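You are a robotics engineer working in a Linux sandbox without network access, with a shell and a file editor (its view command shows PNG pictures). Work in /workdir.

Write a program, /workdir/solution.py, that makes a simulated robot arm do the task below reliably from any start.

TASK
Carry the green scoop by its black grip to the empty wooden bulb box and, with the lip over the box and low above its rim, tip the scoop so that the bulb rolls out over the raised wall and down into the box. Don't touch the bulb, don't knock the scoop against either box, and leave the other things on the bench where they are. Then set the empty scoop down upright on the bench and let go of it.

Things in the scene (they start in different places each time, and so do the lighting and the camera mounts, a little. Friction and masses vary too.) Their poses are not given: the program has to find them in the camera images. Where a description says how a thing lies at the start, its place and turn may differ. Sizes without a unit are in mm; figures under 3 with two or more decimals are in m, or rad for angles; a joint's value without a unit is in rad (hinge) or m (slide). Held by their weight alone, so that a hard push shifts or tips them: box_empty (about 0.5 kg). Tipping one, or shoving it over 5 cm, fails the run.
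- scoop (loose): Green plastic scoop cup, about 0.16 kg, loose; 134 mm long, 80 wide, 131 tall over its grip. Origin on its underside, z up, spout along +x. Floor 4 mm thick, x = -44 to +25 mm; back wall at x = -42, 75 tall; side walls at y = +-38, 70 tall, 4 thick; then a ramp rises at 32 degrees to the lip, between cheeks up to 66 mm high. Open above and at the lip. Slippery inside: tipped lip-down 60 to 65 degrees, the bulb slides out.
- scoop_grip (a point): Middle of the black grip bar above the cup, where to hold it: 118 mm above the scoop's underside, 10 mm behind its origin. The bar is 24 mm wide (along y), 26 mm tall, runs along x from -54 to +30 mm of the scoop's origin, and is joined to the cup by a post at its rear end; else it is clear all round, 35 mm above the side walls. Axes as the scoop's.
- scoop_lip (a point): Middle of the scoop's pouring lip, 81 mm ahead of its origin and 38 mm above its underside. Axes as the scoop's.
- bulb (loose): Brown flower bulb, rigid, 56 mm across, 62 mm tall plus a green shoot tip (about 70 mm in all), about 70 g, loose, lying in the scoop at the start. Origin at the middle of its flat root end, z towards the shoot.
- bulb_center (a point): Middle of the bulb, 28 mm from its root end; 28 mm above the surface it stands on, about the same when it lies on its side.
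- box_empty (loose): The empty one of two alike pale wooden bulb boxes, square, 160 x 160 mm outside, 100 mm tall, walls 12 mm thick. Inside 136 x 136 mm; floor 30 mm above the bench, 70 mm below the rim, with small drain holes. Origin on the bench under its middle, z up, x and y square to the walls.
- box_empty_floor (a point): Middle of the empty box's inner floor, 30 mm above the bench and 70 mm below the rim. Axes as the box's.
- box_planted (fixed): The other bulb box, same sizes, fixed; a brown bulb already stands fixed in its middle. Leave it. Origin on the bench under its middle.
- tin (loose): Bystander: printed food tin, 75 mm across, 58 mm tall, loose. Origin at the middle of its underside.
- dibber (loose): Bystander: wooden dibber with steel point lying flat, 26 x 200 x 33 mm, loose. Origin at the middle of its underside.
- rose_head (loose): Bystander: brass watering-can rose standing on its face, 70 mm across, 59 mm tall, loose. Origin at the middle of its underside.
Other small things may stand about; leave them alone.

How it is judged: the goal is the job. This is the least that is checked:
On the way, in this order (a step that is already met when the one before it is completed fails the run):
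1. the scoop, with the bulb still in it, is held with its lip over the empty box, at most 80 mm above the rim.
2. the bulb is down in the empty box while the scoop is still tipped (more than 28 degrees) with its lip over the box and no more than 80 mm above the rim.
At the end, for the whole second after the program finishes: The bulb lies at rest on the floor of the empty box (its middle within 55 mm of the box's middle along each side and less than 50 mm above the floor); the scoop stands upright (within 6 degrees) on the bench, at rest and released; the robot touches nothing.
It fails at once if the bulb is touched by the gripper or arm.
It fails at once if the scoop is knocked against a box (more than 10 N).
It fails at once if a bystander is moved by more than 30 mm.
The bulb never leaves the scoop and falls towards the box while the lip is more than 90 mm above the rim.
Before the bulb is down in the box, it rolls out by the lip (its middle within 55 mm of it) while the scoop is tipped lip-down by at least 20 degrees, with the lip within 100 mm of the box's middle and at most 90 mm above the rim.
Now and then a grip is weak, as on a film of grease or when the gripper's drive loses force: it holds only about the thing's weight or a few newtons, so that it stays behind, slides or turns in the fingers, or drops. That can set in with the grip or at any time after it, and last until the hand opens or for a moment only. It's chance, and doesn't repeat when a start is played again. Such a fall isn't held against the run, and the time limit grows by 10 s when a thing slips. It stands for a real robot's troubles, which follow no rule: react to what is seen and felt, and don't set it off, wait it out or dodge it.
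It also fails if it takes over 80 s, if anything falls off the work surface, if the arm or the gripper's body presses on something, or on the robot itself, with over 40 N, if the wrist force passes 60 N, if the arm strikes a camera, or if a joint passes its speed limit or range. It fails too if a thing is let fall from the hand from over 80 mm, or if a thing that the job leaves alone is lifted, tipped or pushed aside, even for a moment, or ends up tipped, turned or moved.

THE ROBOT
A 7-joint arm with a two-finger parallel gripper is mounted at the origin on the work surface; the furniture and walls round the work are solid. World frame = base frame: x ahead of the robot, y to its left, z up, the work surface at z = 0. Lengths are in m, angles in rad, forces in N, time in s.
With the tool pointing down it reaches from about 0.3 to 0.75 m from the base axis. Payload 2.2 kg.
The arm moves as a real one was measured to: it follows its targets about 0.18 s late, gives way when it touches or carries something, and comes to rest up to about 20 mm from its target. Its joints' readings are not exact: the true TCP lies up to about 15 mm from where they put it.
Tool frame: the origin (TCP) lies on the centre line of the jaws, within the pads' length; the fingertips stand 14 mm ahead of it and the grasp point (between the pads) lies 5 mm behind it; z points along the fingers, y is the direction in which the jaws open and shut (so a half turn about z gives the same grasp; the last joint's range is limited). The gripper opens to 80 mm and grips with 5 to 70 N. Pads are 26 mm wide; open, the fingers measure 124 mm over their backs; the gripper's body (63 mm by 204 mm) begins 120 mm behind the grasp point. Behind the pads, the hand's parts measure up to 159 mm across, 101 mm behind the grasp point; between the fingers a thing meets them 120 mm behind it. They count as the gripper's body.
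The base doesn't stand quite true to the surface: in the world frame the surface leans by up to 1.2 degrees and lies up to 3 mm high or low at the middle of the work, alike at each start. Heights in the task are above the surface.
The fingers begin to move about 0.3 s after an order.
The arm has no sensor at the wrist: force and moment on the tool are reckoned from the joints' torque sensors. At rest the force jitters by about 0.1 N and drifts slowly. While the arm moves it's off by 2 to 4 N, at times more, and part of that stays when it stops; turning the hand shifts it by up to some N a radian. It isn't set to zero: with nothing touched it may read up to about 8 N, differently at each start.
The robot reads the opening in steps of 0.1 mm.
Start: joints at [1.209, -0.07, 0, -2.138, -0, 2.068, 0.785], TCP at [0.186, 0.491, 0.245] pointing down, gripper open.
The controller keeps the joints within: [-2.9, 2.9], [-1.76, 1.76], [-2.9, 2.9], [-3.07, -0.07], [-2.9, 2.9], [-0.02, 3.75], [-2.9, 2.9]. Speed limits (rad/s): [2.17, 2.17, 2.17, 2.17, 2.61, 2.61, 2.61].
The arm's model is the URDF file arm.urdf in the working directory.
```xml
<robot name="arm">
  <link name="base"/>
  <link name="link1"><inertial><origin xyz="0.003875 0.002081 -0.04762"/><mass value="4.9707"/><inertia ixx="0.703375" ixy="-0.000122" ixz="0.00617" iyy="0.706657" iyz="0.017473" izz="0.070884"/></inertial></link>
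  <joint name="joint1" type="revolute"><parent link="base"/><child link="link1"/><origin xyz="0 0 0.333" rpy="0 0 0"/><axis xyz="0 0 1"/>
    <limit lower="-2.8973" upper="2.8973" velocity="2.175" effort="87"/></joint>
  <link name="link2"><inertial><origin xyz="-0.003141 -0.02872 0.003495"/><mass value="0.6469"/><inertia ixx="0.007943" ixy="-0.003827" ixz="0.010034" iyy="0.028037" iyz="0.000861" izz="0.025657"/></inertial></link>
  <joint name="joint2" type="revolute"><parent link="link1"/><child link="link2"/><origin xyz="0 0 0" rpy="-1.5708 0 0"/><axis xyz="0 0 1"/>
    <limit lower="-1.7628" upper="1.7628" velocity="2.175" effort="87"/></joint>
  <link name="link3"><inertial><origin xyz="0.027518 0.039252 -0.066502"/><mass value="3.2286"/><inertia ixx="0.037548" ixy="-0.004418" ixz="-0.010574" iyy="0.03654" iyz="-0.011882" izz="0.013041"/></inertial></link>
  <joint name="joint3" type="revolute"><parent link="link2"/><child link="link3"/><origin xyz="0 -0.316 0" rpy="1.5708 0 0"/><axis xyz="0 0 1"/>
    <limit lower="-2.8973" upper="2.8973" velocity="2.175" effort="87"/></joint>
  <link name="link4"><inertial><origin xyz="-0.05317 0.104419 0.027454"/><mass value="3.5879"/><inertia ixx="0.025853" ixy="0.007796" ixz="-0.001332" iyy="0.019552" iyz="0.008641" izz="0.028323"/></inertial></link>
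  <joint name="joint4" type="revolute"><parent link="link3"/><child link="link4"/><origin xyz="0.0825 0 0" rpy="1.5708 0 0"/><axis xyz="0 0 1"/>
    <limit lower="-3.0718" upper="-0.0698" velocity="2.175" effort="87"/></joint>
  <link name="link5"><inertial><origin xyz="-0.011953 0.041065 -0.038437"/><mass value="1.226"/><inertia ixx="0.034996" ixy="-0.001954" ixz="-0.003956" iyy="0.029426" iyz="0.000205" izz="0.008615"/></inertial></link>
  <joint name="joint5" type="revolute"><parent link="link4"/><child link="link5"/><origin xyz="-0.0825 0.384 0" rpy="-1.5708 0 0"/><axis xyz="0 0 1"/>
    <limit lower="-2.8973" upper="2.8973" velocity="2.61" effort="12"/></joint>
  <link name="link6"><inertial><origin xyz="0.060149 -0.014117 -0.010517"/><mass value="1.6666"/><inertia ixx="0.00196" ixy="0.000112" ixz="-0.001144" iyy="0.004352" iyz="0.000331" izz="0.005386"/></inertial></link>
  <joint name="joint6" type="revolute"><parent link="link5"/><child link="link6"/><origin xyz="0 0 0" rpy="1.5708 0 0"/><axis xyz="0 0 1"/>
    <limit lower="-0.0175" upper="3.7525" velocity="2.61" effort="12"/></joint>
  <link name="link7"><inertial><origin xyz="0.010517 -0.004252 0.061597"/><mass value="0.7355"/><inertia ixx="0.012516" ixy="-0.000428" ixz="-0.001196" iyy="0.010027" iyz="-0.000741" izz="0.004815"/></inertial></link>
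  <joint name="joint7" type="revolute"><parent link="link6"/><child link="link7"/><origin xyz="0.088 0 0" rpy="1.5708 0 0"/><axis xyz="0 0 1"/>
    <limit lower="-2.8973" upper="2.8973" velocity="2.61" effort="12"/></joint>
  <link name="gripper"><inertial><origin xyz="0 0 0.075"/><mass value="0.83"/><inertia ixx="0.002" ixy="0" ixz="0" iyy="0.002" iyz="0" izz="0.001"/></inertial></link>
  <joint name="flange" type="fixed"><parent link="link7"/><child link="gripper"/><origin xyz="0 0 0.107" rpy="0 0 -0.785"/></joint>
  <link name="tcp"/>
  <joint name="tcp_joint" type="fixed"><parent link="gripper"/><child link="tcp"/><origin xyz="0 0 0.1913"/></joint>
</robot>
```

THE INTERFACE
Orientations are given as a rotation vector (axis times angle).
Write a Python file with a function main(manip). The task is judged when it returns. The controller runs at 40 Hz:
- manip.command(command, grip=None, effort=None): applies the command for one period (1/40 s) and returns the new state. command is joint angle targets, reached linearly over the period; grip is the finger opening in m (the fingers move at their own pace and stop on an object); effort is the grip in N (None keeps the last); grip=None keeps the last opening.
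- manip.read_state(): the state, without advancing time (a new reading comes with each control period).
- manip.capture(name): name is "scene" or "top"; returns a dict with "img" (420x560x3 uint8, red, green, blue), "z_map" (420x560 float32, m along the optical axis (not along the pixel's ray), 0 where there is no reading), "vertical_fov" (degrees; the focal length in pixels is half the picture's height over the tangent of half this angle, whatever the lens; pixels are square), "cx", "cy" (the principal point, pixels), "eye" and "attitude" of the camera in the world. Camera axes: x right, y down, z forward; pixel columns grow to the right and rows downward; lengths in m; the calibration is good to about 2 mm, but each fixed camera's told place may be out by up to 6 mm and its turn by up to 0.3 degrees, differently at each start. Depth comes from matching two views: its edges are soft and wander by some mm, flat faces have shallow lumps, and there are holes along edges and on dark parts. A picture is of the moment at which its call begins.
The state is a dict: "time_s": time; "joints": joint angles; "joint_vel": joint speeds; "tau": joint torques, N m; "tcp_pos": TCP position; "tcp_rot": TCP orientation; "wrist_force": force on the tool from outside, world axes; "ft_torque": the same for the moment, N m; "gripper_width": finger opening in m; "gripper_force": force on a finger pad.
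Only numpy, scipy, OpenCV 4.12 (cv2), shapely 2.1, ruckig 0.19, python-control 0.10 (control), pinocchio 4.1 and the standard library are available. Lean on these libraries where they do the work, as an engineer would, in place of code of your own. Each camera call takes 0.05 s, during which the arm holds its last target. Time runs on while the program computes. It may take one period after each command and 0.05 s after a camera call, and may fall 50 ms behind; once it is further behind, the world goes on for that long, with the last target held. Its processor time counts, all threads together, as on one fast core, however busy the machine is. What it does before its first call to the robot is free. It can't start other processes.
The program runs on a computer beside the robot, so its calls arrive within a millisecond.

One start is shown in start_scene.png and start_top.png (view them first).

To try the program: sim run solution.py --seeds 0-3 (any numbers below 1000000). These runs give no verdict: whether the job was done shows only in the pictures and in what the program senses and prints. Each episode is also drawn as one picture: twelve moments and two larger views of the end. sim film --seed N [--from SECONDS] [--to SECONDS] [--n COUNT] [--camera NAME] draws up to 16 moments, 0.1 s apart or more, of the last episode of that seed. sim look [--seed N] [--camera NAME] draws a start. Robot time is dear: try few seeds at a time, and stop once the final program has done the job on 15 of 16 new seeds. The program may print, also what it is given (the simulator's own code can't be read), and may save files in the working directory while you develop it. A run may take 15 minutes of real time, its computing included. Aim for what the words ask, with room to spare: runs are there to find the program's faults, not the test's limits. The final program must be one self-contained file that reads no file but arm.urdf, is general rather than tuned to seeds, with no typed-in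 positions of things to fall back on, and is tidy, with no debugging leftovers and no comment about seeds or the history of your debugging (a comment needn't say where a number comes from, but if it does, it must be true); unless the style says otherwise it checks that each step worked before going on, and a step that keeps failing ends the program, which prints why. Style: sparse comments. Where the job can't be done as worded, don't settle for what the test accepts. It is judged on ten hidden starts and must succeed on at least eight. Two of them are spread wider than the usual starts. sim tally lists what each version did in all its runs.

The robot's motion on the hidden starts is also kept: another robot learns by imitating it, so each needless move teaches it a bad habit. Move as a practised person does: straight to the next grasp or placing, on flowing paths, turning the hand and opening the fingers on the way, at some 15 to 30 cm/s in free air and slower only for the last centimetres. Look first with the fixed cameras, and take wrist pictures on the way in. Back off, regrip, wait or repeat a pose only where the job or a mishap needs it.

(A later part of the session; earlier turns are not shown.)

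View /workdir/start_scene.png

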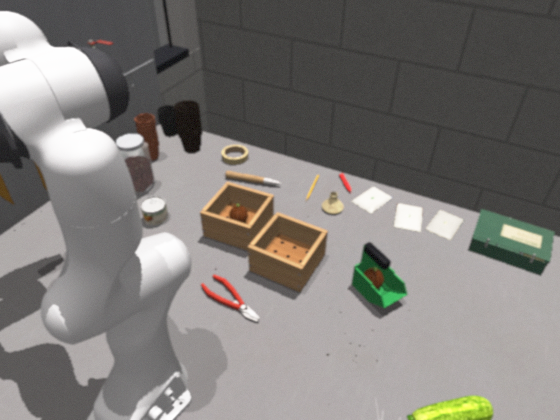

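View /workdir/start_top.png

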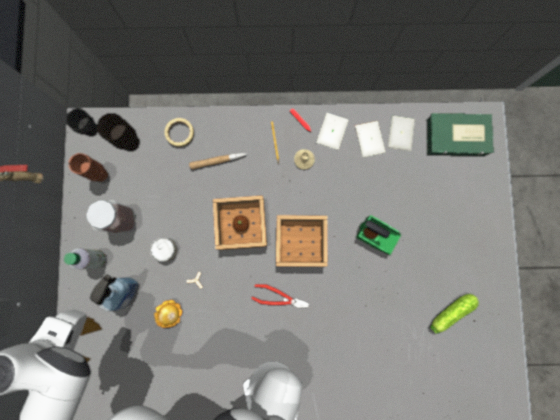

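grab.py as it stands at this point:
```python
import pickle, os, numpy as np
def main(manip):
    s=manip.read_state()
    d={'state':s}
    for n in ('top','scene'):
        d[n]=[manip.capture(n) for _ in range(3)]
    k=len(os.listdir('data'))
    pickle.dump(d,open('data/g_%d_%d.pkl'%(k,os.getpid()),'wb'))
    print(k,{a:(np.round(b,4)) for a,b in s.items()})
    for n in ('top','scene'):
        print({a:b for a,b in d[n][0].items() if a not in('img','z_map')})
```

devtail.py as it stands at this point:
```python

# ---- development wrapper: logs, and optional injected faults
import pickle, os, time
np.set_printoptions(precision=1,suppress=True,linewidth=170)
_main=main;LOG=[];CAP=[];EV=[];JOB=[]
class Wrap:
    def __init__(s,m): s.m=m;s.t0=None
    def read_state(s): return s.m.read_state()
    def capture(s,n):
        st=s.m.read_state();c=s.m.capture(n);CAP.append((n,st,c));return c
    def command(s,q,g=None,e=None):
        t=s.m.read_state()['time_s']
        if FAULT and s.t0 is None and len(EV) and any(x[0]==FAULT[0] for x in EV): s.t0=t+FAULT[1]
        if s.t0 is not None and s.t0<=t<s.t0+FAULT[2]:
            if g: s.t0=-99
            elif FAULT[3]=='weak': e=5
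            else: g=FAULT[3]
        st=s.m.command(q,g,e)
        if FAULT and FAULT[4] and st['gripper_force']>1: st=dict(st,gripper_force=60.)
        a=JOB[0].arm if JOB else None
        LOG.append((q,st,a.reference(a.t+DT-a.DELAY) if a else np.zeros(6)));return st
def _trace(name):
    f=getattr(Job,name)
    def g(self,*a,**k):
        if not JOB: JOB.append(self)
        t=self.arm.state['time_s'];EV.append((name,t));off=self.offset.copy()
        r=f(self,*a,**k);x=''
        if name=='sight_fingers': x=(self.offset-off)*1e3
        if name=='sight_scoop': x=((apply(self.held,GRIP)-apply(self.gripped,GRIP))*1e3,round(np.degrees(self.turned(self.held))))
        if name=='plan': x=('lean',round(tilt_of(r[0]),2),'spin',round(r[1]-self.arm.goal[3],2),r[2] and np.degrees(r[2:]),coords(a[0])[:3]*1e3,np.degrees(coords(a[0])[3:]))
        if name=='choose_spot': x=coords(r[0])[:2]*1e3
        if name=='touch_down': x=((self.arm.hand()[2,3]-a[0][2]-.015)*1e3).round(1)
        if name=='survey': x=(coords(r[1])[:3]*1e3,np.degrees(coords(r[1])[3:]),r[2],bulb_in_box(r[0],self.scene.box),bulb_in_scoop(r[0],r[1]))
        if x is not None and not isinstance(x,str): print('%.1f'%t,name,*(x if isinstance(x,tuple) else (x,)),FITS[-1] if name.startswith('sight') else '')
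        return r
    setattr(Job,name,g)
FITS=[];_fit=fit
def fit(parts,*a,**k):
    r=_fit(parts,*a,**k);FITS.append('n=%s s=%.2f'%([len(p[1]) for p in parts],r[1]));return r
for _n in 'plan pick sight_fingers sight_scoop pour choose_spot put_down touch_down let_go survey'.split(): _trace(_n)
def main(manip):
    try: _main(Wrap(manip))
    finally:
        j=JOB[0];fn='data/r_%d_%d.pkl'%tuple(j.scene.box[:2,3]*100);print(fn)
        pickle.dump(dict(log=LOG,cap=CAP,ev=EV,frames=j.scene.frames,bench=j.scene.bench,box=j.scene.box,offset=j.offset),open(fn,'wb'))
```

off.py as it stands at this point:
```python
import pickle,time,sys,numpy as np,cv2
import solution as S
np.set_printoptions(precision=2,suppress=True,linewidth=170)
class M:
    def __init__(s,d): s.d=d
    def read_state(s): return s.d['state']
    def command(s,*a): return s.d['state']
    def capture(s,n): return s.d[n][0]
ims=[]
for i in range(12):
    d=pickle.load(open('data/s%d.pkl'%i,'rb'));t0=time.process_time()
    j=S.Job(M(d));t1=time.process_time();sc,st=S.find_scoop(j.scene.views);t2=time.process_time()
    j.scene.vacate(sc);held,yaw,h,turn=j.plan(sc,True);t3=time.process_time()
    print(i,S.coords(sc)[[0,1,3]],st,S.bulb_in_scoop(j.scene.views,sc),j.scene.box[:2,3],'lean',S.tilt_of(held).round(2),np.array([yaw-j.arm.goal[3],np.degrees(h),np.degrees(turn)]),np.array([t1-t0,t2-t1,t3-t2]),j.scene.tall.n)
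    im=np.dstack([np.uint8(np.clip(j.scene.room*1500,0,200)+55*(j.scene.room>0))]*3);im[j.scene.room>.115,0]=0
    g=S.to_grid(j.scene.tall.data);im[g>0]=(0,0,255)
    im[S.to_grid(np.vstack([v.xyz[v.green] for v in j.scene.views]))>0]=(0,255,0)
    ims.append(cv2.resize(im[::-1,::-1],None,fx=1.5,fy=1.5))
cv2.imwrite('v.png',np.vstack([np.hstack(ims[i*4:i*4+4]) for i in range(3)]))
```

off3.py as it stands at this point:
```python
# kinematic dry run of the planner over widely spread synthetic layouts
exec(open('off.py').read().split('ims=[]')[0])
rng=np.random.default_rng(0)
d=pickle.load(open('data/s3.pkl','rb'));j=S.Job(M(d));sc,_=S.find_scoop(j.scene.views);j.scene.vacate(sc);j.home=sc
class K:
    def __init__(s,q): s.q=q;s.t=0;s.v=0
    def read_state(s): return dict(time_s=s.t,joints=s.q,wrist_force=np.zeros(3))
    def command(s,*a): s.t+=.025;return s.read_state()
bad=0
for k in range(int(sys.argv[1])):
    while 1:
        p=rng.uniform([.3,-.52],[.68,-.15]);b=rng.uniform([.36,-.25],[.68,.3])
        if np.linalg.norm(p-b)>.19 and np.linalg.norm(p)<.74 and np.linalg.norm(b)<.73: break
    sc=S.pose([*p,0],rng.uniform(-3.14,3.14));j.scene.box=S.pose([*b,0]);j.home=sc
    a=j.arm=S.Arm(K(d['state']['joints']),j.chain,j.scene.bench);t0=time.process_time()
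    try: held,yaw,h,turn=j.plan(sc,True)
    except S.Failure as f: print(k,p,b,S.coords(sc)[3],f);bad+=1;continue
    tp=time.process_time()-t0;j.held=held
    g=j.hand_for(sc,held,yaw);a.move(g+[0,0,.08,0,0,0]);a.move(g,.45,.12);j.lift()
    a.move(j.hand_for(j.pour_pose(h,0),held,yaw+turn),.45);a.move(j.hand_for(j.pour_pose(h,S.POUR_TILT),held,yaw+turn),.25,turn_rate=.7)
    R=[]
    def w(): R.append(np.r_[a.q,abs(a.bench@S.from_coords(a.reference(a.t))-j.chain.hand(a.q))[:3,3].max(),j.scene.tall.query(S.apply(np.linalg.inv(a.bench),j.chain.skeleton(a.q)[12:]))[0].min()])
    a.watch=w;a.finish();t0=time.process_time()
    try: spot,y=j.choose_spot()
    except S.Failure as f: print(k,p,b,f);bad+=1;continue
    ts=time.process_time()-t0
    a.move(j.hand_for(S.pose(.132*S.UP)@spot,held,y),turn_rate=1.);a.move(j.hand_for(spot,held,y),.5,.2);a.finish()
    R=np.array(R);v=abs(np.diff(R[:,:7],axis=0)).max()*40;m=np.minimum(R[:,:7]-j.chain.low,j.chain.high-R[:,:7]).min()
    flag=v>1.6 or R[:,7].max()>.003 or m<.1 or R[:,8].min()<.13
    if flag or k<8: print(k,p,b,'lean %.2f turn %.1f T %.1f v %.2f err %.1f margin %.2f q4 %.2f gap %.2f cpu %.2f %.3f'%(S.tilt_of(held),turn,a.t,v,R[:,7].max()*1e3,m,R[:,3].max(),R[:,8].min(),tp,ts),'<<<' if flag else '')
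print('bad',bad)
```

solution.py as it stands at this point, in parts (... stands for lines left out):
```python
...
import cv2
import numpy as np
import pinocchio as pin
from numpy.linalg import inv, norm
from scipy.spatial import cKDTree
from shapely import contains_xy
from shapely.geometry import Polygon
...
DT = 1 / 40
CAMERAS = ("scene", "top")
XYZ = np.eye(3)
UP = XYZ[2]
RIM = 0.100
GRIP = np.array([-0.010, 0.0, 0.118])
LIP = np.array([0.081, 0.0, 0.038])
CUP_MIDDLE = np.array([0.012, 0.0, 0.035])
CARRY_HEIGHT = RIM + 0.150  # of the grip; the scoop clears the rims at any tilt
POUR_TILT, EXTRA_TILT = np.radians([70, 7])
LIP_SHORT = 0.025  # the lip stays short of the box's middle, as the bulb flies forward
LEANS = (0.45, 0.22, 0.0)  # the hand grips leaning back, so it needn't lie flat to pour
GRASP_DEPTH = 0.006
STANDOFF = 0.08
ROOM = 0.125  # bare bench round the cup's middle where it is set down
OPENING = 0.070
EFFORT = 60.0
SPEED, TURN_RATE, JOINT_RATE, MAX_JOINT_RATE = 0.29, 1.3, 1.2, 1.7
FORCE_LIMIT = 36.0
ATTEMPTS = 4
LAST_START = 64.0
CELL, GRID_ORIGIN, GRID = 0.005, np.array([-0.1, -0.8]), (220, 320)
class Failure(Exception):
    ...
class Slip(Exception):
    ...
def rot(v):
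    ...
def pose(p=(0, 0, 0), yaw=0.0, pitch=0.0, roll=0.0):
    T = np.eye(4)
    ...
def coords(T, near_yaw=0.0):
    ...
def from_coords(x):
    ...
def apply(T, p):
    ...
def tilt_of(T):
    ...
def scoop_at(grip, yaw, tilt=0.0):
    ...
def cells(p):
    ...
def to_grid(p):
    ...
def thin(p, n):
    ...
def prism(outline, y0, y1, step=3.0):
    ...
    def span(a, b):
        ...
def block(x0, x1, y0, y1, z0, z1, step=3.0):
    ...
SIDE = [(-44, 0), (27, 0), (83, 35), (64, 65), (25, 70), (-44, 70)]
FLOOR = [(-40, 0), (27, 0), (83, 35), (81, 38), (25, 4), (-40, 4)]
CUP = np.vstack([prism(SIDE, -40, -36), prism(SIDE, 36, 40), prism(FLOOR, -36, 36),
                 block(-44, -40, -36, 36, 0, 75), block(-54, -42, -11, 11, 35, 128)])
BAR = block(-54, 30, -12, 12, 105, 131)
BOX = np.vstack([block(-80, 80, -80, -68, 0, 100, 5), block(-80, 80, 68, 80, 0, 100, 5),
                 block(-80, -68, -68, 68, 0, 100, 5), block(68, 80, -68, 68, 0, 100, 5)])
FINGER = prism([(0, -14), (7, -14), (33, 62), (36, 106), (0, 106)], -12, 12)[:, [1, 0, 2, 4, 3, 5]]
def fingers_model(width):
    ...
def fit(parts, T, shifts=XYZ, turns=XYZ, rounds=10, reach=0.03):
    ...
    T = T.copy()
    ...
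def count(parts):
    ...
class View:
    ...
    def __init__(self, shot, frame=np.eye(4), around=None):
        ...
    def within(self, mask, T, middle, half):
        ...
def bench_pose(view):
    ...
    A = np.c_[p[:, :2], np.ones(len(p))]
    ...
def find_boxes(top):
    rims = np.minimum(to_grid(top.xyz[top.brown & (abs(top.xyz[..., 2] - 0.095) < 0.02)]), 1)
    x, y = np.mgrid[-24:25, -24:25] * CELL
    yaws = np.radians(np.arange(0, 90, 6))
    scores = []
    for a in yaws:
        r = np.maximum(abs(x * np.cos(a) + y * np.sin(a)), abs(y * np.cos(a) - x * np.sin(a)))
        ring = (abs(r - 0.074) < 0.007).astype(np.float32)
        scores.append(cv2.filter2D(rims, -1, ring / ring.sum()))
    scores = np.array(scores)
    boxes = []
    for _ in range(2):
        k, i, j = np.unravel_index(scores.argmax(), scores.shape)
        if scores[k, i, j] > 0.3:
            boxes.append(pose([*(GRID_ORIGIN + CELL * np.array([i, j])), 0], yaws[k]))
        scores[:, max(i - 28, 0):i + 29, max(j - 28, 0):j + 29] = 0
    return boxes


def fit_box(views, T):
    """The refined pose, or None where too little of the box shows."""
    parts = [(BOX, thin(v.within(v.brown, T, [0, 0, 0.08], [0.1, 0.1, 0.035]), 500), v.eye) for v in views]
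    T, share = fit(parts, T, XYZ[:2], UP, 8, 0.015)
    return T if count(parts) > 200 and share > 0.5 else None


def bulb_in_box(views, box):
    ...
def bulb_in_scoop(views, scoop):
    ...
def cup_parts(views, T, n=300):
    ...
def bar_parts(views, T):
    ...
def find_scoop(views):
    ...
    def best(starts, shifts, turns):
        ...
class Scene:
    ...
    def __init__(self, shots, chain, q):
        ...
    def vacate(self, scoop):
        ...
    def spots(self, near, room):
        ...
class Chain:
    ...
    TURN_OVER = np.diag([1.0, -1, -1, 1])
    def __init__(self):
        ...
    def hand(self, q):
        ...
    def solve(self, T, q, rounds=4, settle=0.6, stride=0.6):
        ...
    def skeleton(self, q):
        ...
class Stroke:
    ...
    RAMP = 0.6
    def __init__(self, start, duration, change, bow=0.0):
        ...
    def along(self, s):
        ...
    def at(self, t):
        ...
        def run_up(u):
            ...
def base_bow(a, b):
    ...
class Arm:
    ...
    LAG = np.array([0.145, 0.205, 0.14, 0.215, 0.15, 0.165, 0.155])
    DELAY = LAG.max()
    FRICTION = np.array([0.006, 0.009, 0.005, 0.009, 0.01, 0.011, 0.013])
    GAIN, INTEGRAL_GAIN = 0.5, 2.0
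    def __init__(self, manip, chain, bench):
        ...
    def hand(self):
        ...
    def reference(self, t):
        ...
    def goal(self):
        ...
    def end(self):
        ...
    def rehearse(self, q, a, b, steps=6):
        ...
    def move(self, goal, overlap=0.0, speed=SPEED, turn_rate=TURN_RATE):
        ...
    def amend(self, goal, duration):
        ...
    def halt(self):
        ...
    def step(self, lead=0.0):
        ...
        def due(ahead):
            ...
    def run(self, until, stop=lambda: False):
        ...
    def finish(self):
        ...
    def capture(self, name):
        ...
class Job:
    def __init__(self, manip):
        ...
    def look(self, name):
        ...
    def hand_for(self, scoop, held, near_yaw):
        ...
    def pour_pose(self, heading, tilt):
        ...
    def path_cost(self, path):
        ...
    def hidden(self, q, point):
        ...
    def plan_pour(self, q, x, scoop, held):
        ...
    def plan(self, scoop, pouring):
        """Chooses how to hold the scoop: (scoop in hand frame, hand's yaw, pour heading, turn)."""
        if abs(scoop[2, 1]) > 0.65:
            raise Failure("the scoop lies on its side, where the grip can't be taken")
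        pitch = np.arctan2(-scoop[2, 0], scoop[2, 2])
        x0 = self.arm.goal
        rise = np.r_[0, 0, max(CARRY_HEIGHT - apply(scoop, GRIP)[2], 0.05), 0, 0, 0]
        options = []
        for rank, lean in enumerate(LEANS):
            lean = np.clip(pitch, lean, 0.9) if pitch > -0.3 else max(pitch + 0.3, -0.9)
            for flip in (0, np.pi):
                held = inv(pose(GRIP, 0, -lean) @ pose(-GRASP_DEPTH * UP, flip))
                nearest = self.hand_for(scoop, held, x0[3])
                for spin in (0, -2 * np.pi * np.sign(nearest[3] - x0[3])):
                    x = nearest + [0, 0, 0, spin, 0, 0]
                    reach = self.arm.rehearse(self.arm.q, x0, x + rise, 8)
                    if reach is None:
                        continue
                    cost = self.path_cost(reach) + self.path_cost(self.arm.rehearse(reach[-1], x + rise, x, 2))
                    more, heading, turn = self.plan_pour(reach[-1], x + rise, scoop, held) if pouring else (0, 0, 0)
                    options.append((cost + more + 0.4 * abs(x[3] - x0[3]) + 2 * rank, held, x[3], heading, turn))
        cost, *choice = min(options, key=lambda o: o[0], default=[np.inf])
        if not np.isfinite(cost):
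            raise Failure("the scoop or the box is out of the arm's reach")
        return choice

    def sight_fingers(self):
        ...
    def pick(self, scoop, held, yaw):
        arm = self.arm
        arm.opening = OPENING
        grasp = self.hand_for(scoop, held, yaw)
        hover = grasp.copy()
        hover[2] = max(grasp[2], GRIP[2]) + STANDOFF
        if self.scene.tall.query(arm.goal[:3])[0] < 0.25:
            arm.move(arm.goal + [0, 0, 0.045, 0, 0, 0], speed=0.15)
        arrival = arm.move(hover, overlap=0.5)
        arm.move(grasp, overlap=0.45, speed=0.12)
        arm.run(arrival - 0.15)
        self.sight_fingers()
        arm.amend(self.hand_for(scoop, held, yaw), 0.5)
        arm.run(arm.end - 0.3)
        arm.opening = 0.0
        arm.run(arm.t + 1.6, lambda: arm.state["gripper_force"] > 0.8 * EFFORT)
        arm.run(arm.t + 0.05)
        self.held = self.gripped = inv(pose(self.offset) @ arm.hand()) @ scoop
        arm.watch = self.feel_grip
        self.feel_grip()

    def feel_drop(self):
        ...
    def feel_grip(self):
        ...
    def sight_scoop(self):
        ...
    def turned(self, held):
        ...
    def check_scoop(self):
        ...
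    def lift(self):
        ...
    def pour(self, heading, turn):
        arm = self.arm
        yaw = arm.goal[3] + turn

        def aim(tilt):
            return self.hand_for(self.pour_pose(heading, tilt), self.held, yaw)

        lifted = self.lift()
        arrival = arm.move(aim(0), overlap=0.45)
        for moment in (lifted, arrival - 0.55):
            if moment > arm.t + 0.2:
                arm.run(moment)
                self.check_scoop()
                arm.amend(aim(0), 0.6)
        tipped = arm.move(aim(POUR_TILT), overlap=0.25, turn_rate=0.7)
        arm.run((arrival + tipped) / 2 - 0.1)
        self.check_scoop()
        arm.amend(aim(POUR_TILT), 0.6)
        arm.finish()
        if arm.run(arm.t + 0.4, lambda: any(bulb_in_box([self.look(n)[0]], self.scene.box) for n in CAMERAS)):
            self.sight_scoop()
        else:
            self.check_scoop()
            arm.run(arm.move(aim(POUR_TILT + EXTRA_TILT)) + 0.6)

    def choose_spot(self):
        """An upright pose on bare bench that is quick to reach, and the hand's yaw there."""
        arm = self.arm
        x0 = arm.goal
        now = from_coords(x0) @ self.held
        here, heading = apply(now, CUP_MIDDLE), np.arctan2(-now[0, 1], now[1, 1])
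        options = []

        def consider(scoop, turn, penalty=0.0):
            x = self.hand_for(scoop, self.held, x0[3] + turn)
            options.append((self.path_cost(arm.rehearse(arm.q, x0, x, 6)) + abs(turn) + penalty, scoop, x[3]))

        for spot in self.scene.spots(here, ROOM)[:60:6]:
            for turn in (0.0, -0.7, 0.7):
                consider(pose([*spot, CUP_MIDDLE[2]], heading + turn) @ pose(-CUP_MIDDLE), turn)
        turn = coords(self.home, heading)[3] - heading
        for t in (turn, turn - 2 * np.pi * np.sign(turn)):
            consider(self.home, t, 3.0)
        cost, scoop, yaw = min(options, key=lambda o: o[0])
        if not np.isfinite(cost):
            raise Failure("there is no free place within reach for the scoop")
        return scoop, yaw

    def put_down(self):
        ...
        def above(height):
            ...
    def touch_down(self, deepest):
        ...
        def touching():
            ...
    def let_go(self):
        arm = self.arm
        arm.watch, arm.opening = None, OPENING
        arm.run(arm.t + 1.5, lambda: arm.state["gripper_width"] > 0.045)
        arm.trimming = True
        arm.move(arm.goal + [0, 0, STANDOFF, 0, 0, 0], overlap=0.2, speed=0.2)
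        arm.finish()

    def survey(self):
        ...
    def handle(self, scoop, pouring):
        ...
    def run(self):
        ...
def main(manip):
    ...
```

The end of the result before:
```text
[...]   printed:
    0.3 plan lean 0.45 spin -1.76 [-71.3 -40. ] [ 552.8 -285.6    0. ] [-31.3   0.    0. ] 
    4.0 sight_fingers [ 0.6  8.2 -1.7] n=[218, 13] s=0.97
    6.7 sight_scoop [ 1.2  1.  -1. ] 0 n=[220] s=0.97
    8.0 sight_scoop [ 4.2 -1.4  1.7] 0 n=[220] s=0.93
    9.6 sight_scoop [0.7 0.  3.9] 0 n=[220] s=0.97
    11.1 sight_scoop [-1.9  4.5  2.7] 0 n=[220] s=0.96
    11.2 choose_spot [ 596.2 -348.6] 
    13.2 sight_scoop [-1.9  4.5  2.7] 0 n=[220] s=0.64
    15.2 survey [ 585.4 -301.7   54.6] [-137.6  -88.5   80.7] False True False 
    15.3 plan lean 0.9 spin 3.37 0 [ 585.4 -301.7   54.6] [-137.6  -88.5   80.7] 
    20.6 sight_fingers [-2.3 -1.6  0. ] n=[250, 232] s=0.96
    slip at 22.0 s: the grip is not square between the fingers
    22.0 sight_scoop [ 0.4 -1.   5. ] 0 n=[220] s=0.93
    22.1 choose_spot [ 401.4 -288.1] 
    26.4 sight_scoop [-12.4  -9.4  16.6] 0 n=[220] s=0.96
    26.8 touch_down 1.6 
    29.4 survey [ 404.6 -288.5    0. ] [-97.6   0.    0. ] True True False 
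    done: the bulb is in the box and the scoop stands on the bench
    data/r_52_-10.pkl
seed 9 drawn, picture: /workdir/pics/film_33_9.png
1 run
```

```bash
cd /workdir; sim film --seed 5 --from 7.3 --to 8.8 --n 16 --camera scene; sim film --seed 9 --from 12 --to 27 --n 16 --camera scene; sim film --seed 4 --from 10 --to 17.5 --n 16 --camera scene; ls -t pics | head -4
```

```text
picture: /workdir/pics/part_1_5.png
picture: /workdir/pics/part_2_9.png
picture: /workdir/pics/part_3_4.png
part_3_4.png
part_2_9.png
part_1_5.png
film_33_9.png
```

View /workdir/pics/part_1_5.png

View /workdir/pics/part_2_9.png

View /workdir/pics/part_3_4.png

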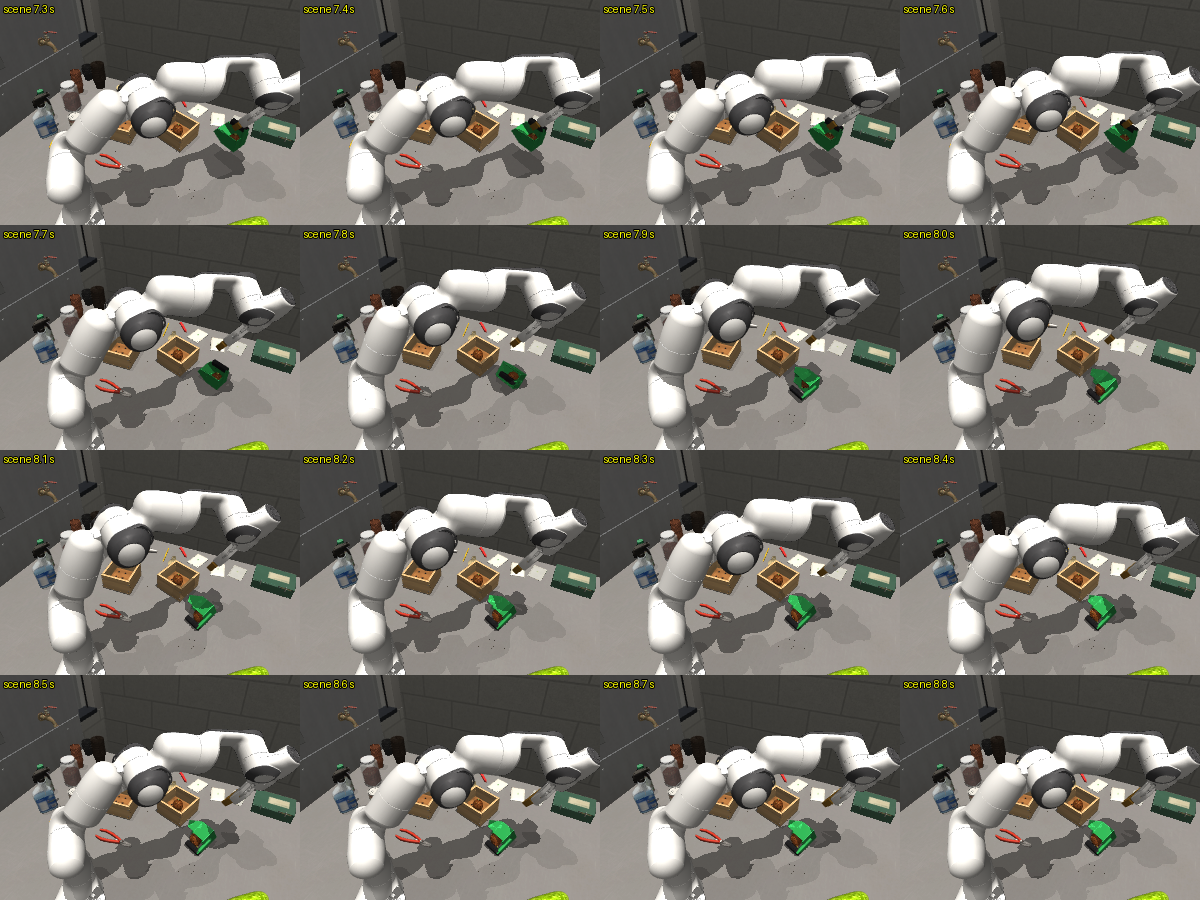

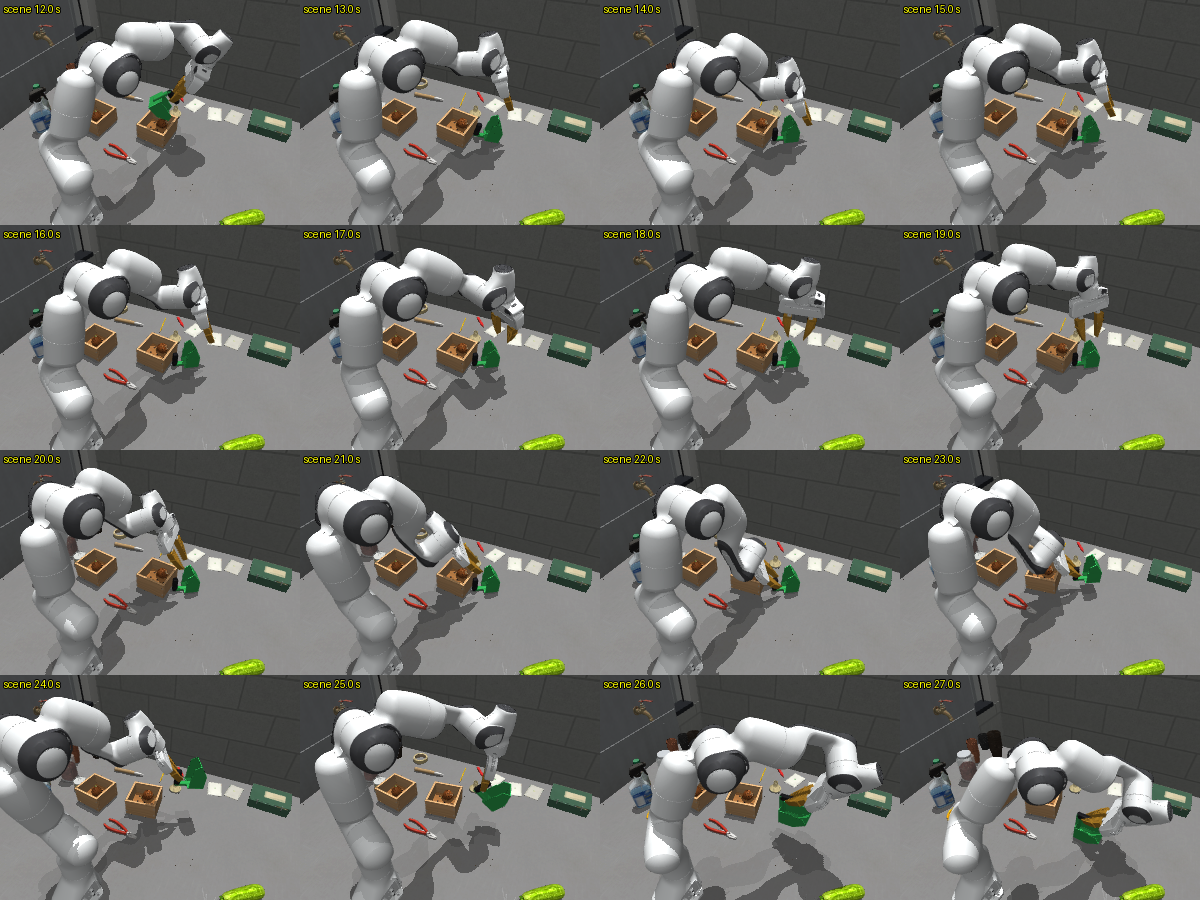

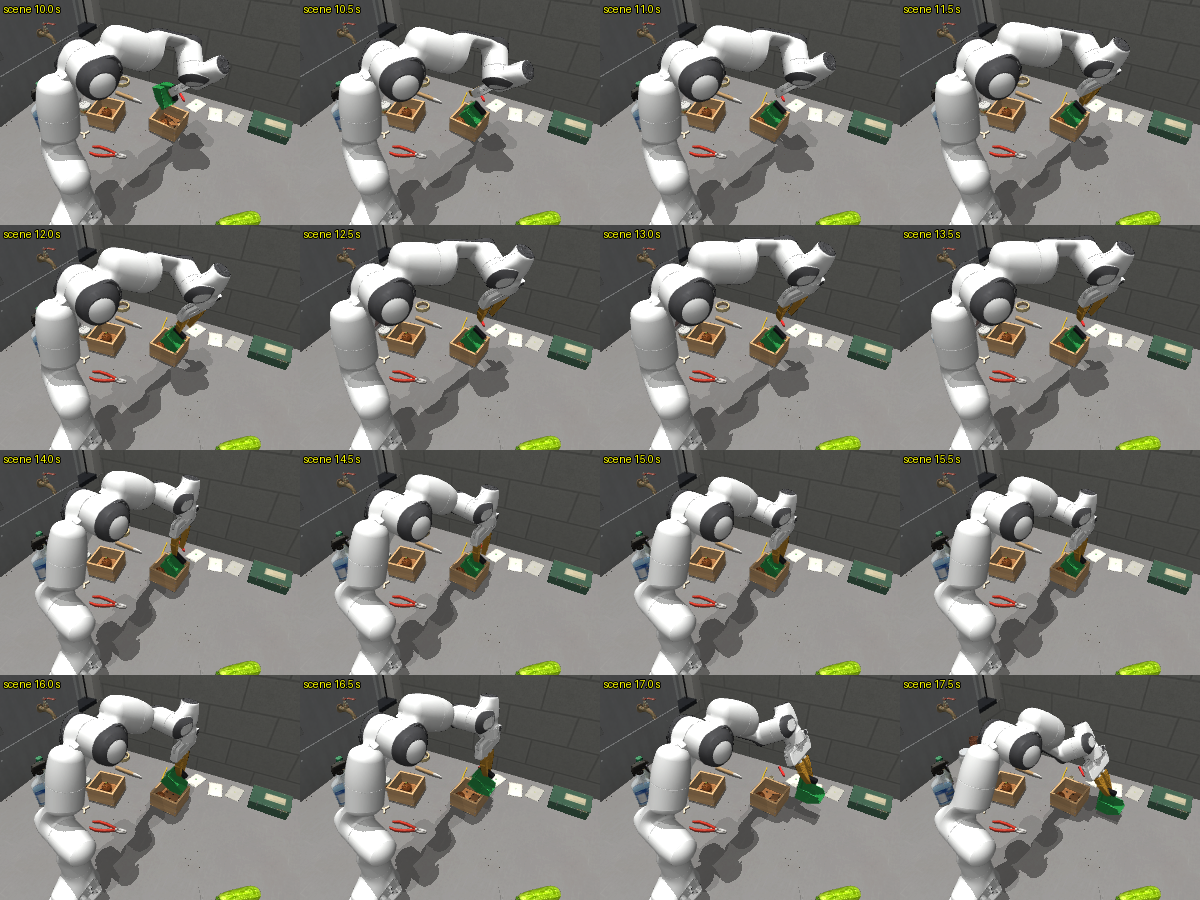

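```bash
cd /workdir; python3 - <<'E'
exec(open('ed.py').read())
rep("top.xyz[top.brown & (abs(top.xyz[..., 2] - 0.095) < 0.02)]","top.xyz[top.valid & (abs(top.xyz[..., 2] - 0.095) < 0.02)]")
rep("""        ring = (abs(r - 0.074) < 0.007).astype(np.float32)
        scores.append(cv2.filter2D(rims, -1, ring / ring.sum()))
""","""        ring, hollow = abs(r - 0.074) < 0.007, abs(r - 0.05) < 0.007
        scores.append(cv2.filter2D(rims, -1, ring / ring.sum() - hollow / hollow.sum()))
""")
rep("scores[k, i, j] > 0.3:","scores[k, i, j] > 0.4:")
rep("thin(v.within(v.brown, T, [0, 0, 0.08], [0.1, 0.1, 0.035]), 500), v.eye) for v in views]","thin(v.within(v.valid & ~v.green, T, [0, 0, 0.08], [0.1, 0.1, 0.035]), 500), v.eye)\n             for v in views]")
rep("""        if abs(scoop[2, 1]) > 0.65:
            raise Failure("the scoop lies on its side, where the grip can't be taken")""","""        if abs(scoop[2, 1]) > 0.65 or scoop[2, 2] < -0.5:
            raise Failure("the scoop lies on its side or upside down, where the grip can't be taken")""")
between("        arm.finish()\n        if arm.run(arm.t + 0.4","    def choose_spot",'''        arm.run(tipped - 0.15)
        self.sight_scoop()
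        for _ in range(3):
            arm.run(arm.t + 0.15)
            if any(bulb_in_box([self.look(n)[0]], self.scene.box) for n in CAMERAS):
                return
        self.check_scoop()
        arm.run(arm.move(aim(POUR_TILT + EXTRA_TILT)) + 0.6)

''')
rep('arm.state["gripper_width"] > 0.045','arm.state["gripper_width"] > 0.03')
rep("arm.run(arm.end - 0.3)\n        arm.opening","arm.run(arm.end - 0.35)\n        arm.opening")
save()
s=open('devtail.py').read()
s=s.replace("if FAULT and FAULT[4] and st['gripper_force']>1:","if FAULT and FAULT[4] and s.t0 is not None and s.t0>0 and t>=s.t0 and st['gripper_width']<.035:")
open('devtail.py','w').write(s)
E
cat > grab.py <<'E'
import pickle, numpy as np
def main(manip):
    d={'state':manip.read_state()}
    for n in ('top','scene'): d[n]=[manip.capture(n)]
    fn='data/p_%d.pkl'%(abs(d['top'][0]['eye'][0])*1e7);pickle.dump(d,open(fn,'wb'));print(fn)
E
sim run grab.py --seeds 100-129 | grep -E "^seed|data/" | paste - - | awk '{print $2,$NF}' > data/map.txt
cat > off4.py <<'E'
exec(open('off.py').read().split('ims=[]')[0])
from solution import *
np.set_printoptions(precision=2,suppress=True,linewidth=190)
F=[('s%d'%i,'data/s%d.pkl'%i) for i in range(12)]+[l.split() for l in open('data/map.txt')];ims=[]
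for nm,f in F:
    d=pickle.load(open(f,'rb'))
    try:
        j=Job(M(d));V=j.scene.views;sc,st=find_scoop(V);j.scene.vacate(sc);held,yaw,h,turn=j.plan(sc,True)
    except Exception as e: print(nm,'FAIL',repr(e));continue
    P=cup_parts(V,sc,9999);sh=fit(cup_parts(V,sc)+bar_parts(V,sc),sc,XYZ[:2],UP)[1];B=find_boxes(V[1])
    nb=[[len(v.within(v.brown&v.solid,b,[0,0,.072],[.048,.048,.02])) for v in V] for b in B]
    ns=sum(len(v.within(v.brown,sc,[.01,0,.045],[.055,.034,.032])) for v in V)
    hs=np.percentile(cv2.cvtColor(d['top'][0]['img'],cv2.COLOR_RGB2HSV)[V[1].green&(norm(V[1].xyz-sc[:3,3],axis=2)<.12)],50,axis=0)
    print(nm,coords(sc)[[0,1,3]],st,'%.2f'%sh,[len(p[1]) for p in P],hs,j.scene.box[:2,3],nb,ns,'lean %.2f turn %.1f'%(tilt_of(held),turn),len(j.scene.spots(sc[:3,3],ROOM)))
    if nm[0]!='s':
        im=d['top'][0]['img'][...,::-1].copy();c=d['top'][0];T=pose(c['eye']);T[:3,:3]=rot(c['attitude']);T=inv(j.scene.frames['top']@T)
        def px(p): p=apply(T,p);return tuple(np.round(p[:2]/p[2]*421.6+[c['cx'],c['cy']]).astype(int))
        cv2.circle(im,px(j.scene.box[:3,3]+.1*UP),4,(255,0,0),-1);cv2.circle(im,px(apply(sc,LIP)),2,(0,0,255),-1);cv2.circle(im,px(apply(sc,GRIP)),2,(255,255,255),-1)
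        ims.append(im[120:340,140:470])
cv2.imwrite('v.png',np.vstack([np.hstack(ims[i*6:i*6+6]) for i in range(len(ims)//6)]))
E
OMP_NUM_THREADS=1 OPENBLAS_NUM_THREADS=1 python3 off4.py
```

View /workdir/v.png

```text
s0 [ 0.4  -0.25 -0.63] True 0.90 [347, 476] [ 67. 152. 177.] [ 0.5  -0.09] [[0, 0], [181, 220]] 210 lean 0.22 turn -0.7 228
s1 [ 0.58 -0.33 -2.53] True 0.89 [969, 485] [ 66.  155.  156.5] [ 0.59 -0.12] [[1, 0], [174, 185]] 372 lean 0.45 turn 0.7 382
s2 [ 0.37 -0.46 -0.72] True 0.90 [1312, 490] [ 67. 153. 161.] [0.57 0.  ] [[103, 157], [0, 0]] 273 lean 0.45 turn 2.1 612
s3 [ 0.41 -0.33  0.1 ] True 0.89 [986, 507] [ 67. 153. 190.] [ 0.53 -0.05] [[173, 184], [1, 0]] 145 lean 0.45 turn 1.0 408
s4 [ 0.53 -0.34 -2.38] True 0.92 [455, 444] [ 67.  157.  178.5] [ 0.58 -0.14] [[197, 182], [1, 0]] 348 lean 0.45 turn 0.3 234
s5 [ 0.53 -0.47  1.06] True 0.92 [1358, 522] [ 68.  155.  163.5] [0.49 0.11] [[221, 162], [0, 0]] 246 lean 0.45 turn 0.7 318
s6 [ 0.44 -0.36  1.85] True 0.94 [1260, 369] [ 67. 137. 161.] [0.62 0.21] [[0, 0], [224, 181]] 213 lean 0.22 turn 0.3 421
s7 [ 0.63 -0.28  2.  ] True 0.91 [385, 558] [ 68.  157.  164.5] [0.53 0.02] [[319, 186], [0, 0]] 151 lean 0.22 turn 0.0 288
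s8 [ 0.58 -0.3   2.62] True 0.90 [313, 539] [ 67. 154. 190.] [0.49 0.2 ] [[0, 0], [233, 189]] 240 lean 0.22 turn 2.1 340
s9 [ 0.55 -0.29 -0.55] True 0.92 [1034, 410] [ 67. 154. 184.] [ 0.52 -0.1 ] [[212, 179], [0, 0]] 141 lean 0.45 turn -0.7 255
s10 [ 0.47 -0.34 -1.11] True 0.88 [1039, 328] [ 67. 143. 163.] [0.49 0.06] [[205, 203], [0, 0]] 239 lean 0.45 turn 0.0 312
s11 [ 0.51 -0.31  0.88] True 0.93 [1048, 545] [ 68. 153. 144.] [0.45 0.03] [[258, 206], [0, 0]] 195 lean 0.45 turn 0.7 152
100: [ 0.44 -0.22 -1.45] True 0.92 [1197, 178] [ 67. 134. 194.] [0.48 0.17] [[180, 176], [1, 0]] 233 lean 0.45 turn 0.0 308
101: [ 0.5  -0.38  2.83] True 0.91 [957, 521] [ 67. 153. 150.] [ 0.41 -0.17] [[172, 184], [0, 0]] 381 lean 0.22 turn 0.7 140
102: [ 0.56 -0.36  2.56] True 0.92 [1083, 382] [ 68. 139. 178.] [ 0.54 -0.05] [[0, 0], [187, 189]] 300 lean 0.00 turn -0.7 414
103: [ 0.59 -0.31  1.53] True 0.90 [1092, 518] [ 68. 157. 184.] [0.6  0.21] [[0, 0], [236, 201]] 180 lean 0.45 turn 0.3 264
104: [ 0.47 -0.34 -0.25] True 0.92 [969, 466] [ 68. 153. 158.] [0.57 0.2 ] [[0, 0], [244, 199]] 147 lean 0.45 turn 2.1 313
105: [ 0.43 -0.47  0.29] True 0.90 [1082, 563] [ 67. 156. 172.] [ 0.46 -0.25] [[149, 176], [0, 0]] 206 lean 0.45 turn 0.7 235
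106: [ 0.5  -0.33  1.89] True 0.93 [1307, 567] [ 68. 155. 148.] [ 0.62 -0.06] [[181, 206], [0, 0]] 234 lean 0.45 turn -0.3 296
107: [ 0.46 -0.39  2.51] True 0.92 [1222, 601] [ 68. 157. 148.] [0.5  0.14] [[0, 0], [227, 182]] 344 lean 0.22 turn 0.0 213
108: [ 0.41 -0.44 -0.39] True 0.88 [1152, 473] [ 68.  157.  156.5] [0.46 0.17] [[229, 188], [0, 0]] 193 lean 0.45 turn 1.7 149
109: [ 0.41 -0.34 -0.81] True 0.86 [267, 457] [ 68.  152.5 169. ] [0.57 0.19] [[0, 0], [198, 179]] 170 lean 0.22 turn -0.3 215
110: [ 0.44 -0.35  1.18] True 0.95 [1164, 563] [ 67. 153. 123.] [0.5 0. ] [[135, 191], [0, 0]] 241 lean 0.45 turn 0.3 309
111: [ 0.49 -0.34 -0.13] True 0.90 [967, 442] [ 68. 145. 118.] [0.56 0.19] [[186, 159], [0, 0]] 160 lean 0.45 turn 2.1 261
112: [ 0.47 -0.37  0.37] True 0.90 [937, 546] [ 68. 155. 158.] [0.54 0.16] [[0, 0], [241, 187]] 205 lean 0.45 turn 1.4 186
113: [ 0.44 -0.43  1.3 ] True 0.93 [1305, 420] [ 68. 139. 156.] [0.44 0.17] [[263, 175], [0, 0]] 260 lean 0.45 turn 0.7 260
114: [ 0.37 -0.36 -1.37] True 0.89 [1509, 449] [ 68. 155. 184.] [ 0.44 -0.11] [[201, 195], [0, 0]] 224 lean 0.45 turn 0.0 328
115: [ 0.61 -0.29  1.92] True 0.89 [255, 577] [ 68. 154. 184.] [ 0.58 -0.07] [[0, 0], [154, 201]] 172 lean 0.22 turn 0.0 281
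116: [ 0.45 -0.35  0.14] True 0.93 [905, 25] [ 65. 127. 162.] [0.6  0.17] [[0, 0], [224, 201]] 132 lean 0.45 turn 1.7 190
117: [ 0.57 -0.29 -2.48] True 0.90 [321, 462] [ 67. 154. 161.] [0.64 0.16] [[0, 0], [179, 161]] 332 lean 0.45 turn 1.0 386
118: [ 0.43 -0.33  0.01] True 0.87 [707, 490] [ 68. 157. 162.] [ 0.55 -0.03] [[162, 185], [0, 0]] 160 lean 0.45 turn 1.0 361
119: [ 0.43 -0.4  -0.52] True 0.89 [1160, 465] [ 68. 155. 185.] [ 0.46 -0.12] [[185, 182], [0, 0]] 202 lean 0.22 turn 1.7 321
120: [ 0.44 -0.51 -0.24] True 0.91 [1135, 494] [ 68. 157. 164.] [0.58 0.17] [[169, 172], [1, 0]] 165 lean 0.45 turn 2.1 400
121: [ 0.57 -0.38  2.6 ] True 0.93 [1108, 431] [ 67. 140. 173.] [ 0.47 -0.19] [[0, 0], [210, 164]] 312 lean 0.00 turn -1.0 263
122: [ 0.62 -0.29 -1.35] True 0.92 [1105, 138] [ 66. 128. 159.] [0.63 0.04] [[220, 204], [1, 0]] 163 lean 0.45 turn 0.0 320
123: [ 0.5  -0.3  -2.16] True 0.92 [1153, 470] [ 67. 149. 109.] [ 0.5  -0.12] [[163, 197], [0, 0]] 306 lean 0.45 turn 0.3 342
124: [ 0.61 -0.36  2.63] True 0.92 [1005, 560] [ 67. 153. 186.] [ 0.48 -0.18] [[129, 164], [0, 0]] 259 lean 0.00 turn -1.0 153
125: [ 0.46 -0.28  3.08] True 0.96 [284, 194] [ 66. 128. 148.] [0.55 0.1 ] [[0, 0], [202, 192]] 397 lean 0.45 turn 1.7 356
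126: [ 0.56 -0.29 -2.26] True 0.91 [409, 449] [ 68. 155. 160.] [0.6  0.15] [[0, 0], [176, 193]] 315 lean 0.45 turn 1.0 369
127: [ 0.47 -0.39 -0.8 ] True 0.87 [705, 415] [ 67. 143. 156.] [0.55 0.  ] [[0, 0], [179, 196]] 221 lean 0.45 turn -0.3 438
128: [ 0.44 -0.3  -2.53] True 0.93 [1030, 449] [ 67. 151. 184.] [ 0.55 -0.08] [[179, 193], [0, 0]] 384 lean 0.45 turn 0.7 393
129: [ 0.46 -0.36  2.08] True 0.95 [1373, 600] [ 68.  154.5 124. ] [ 0.43 -0.14] [[142, 187], [0, 0]] 282 lean 0.45 turn 0.0 177
```

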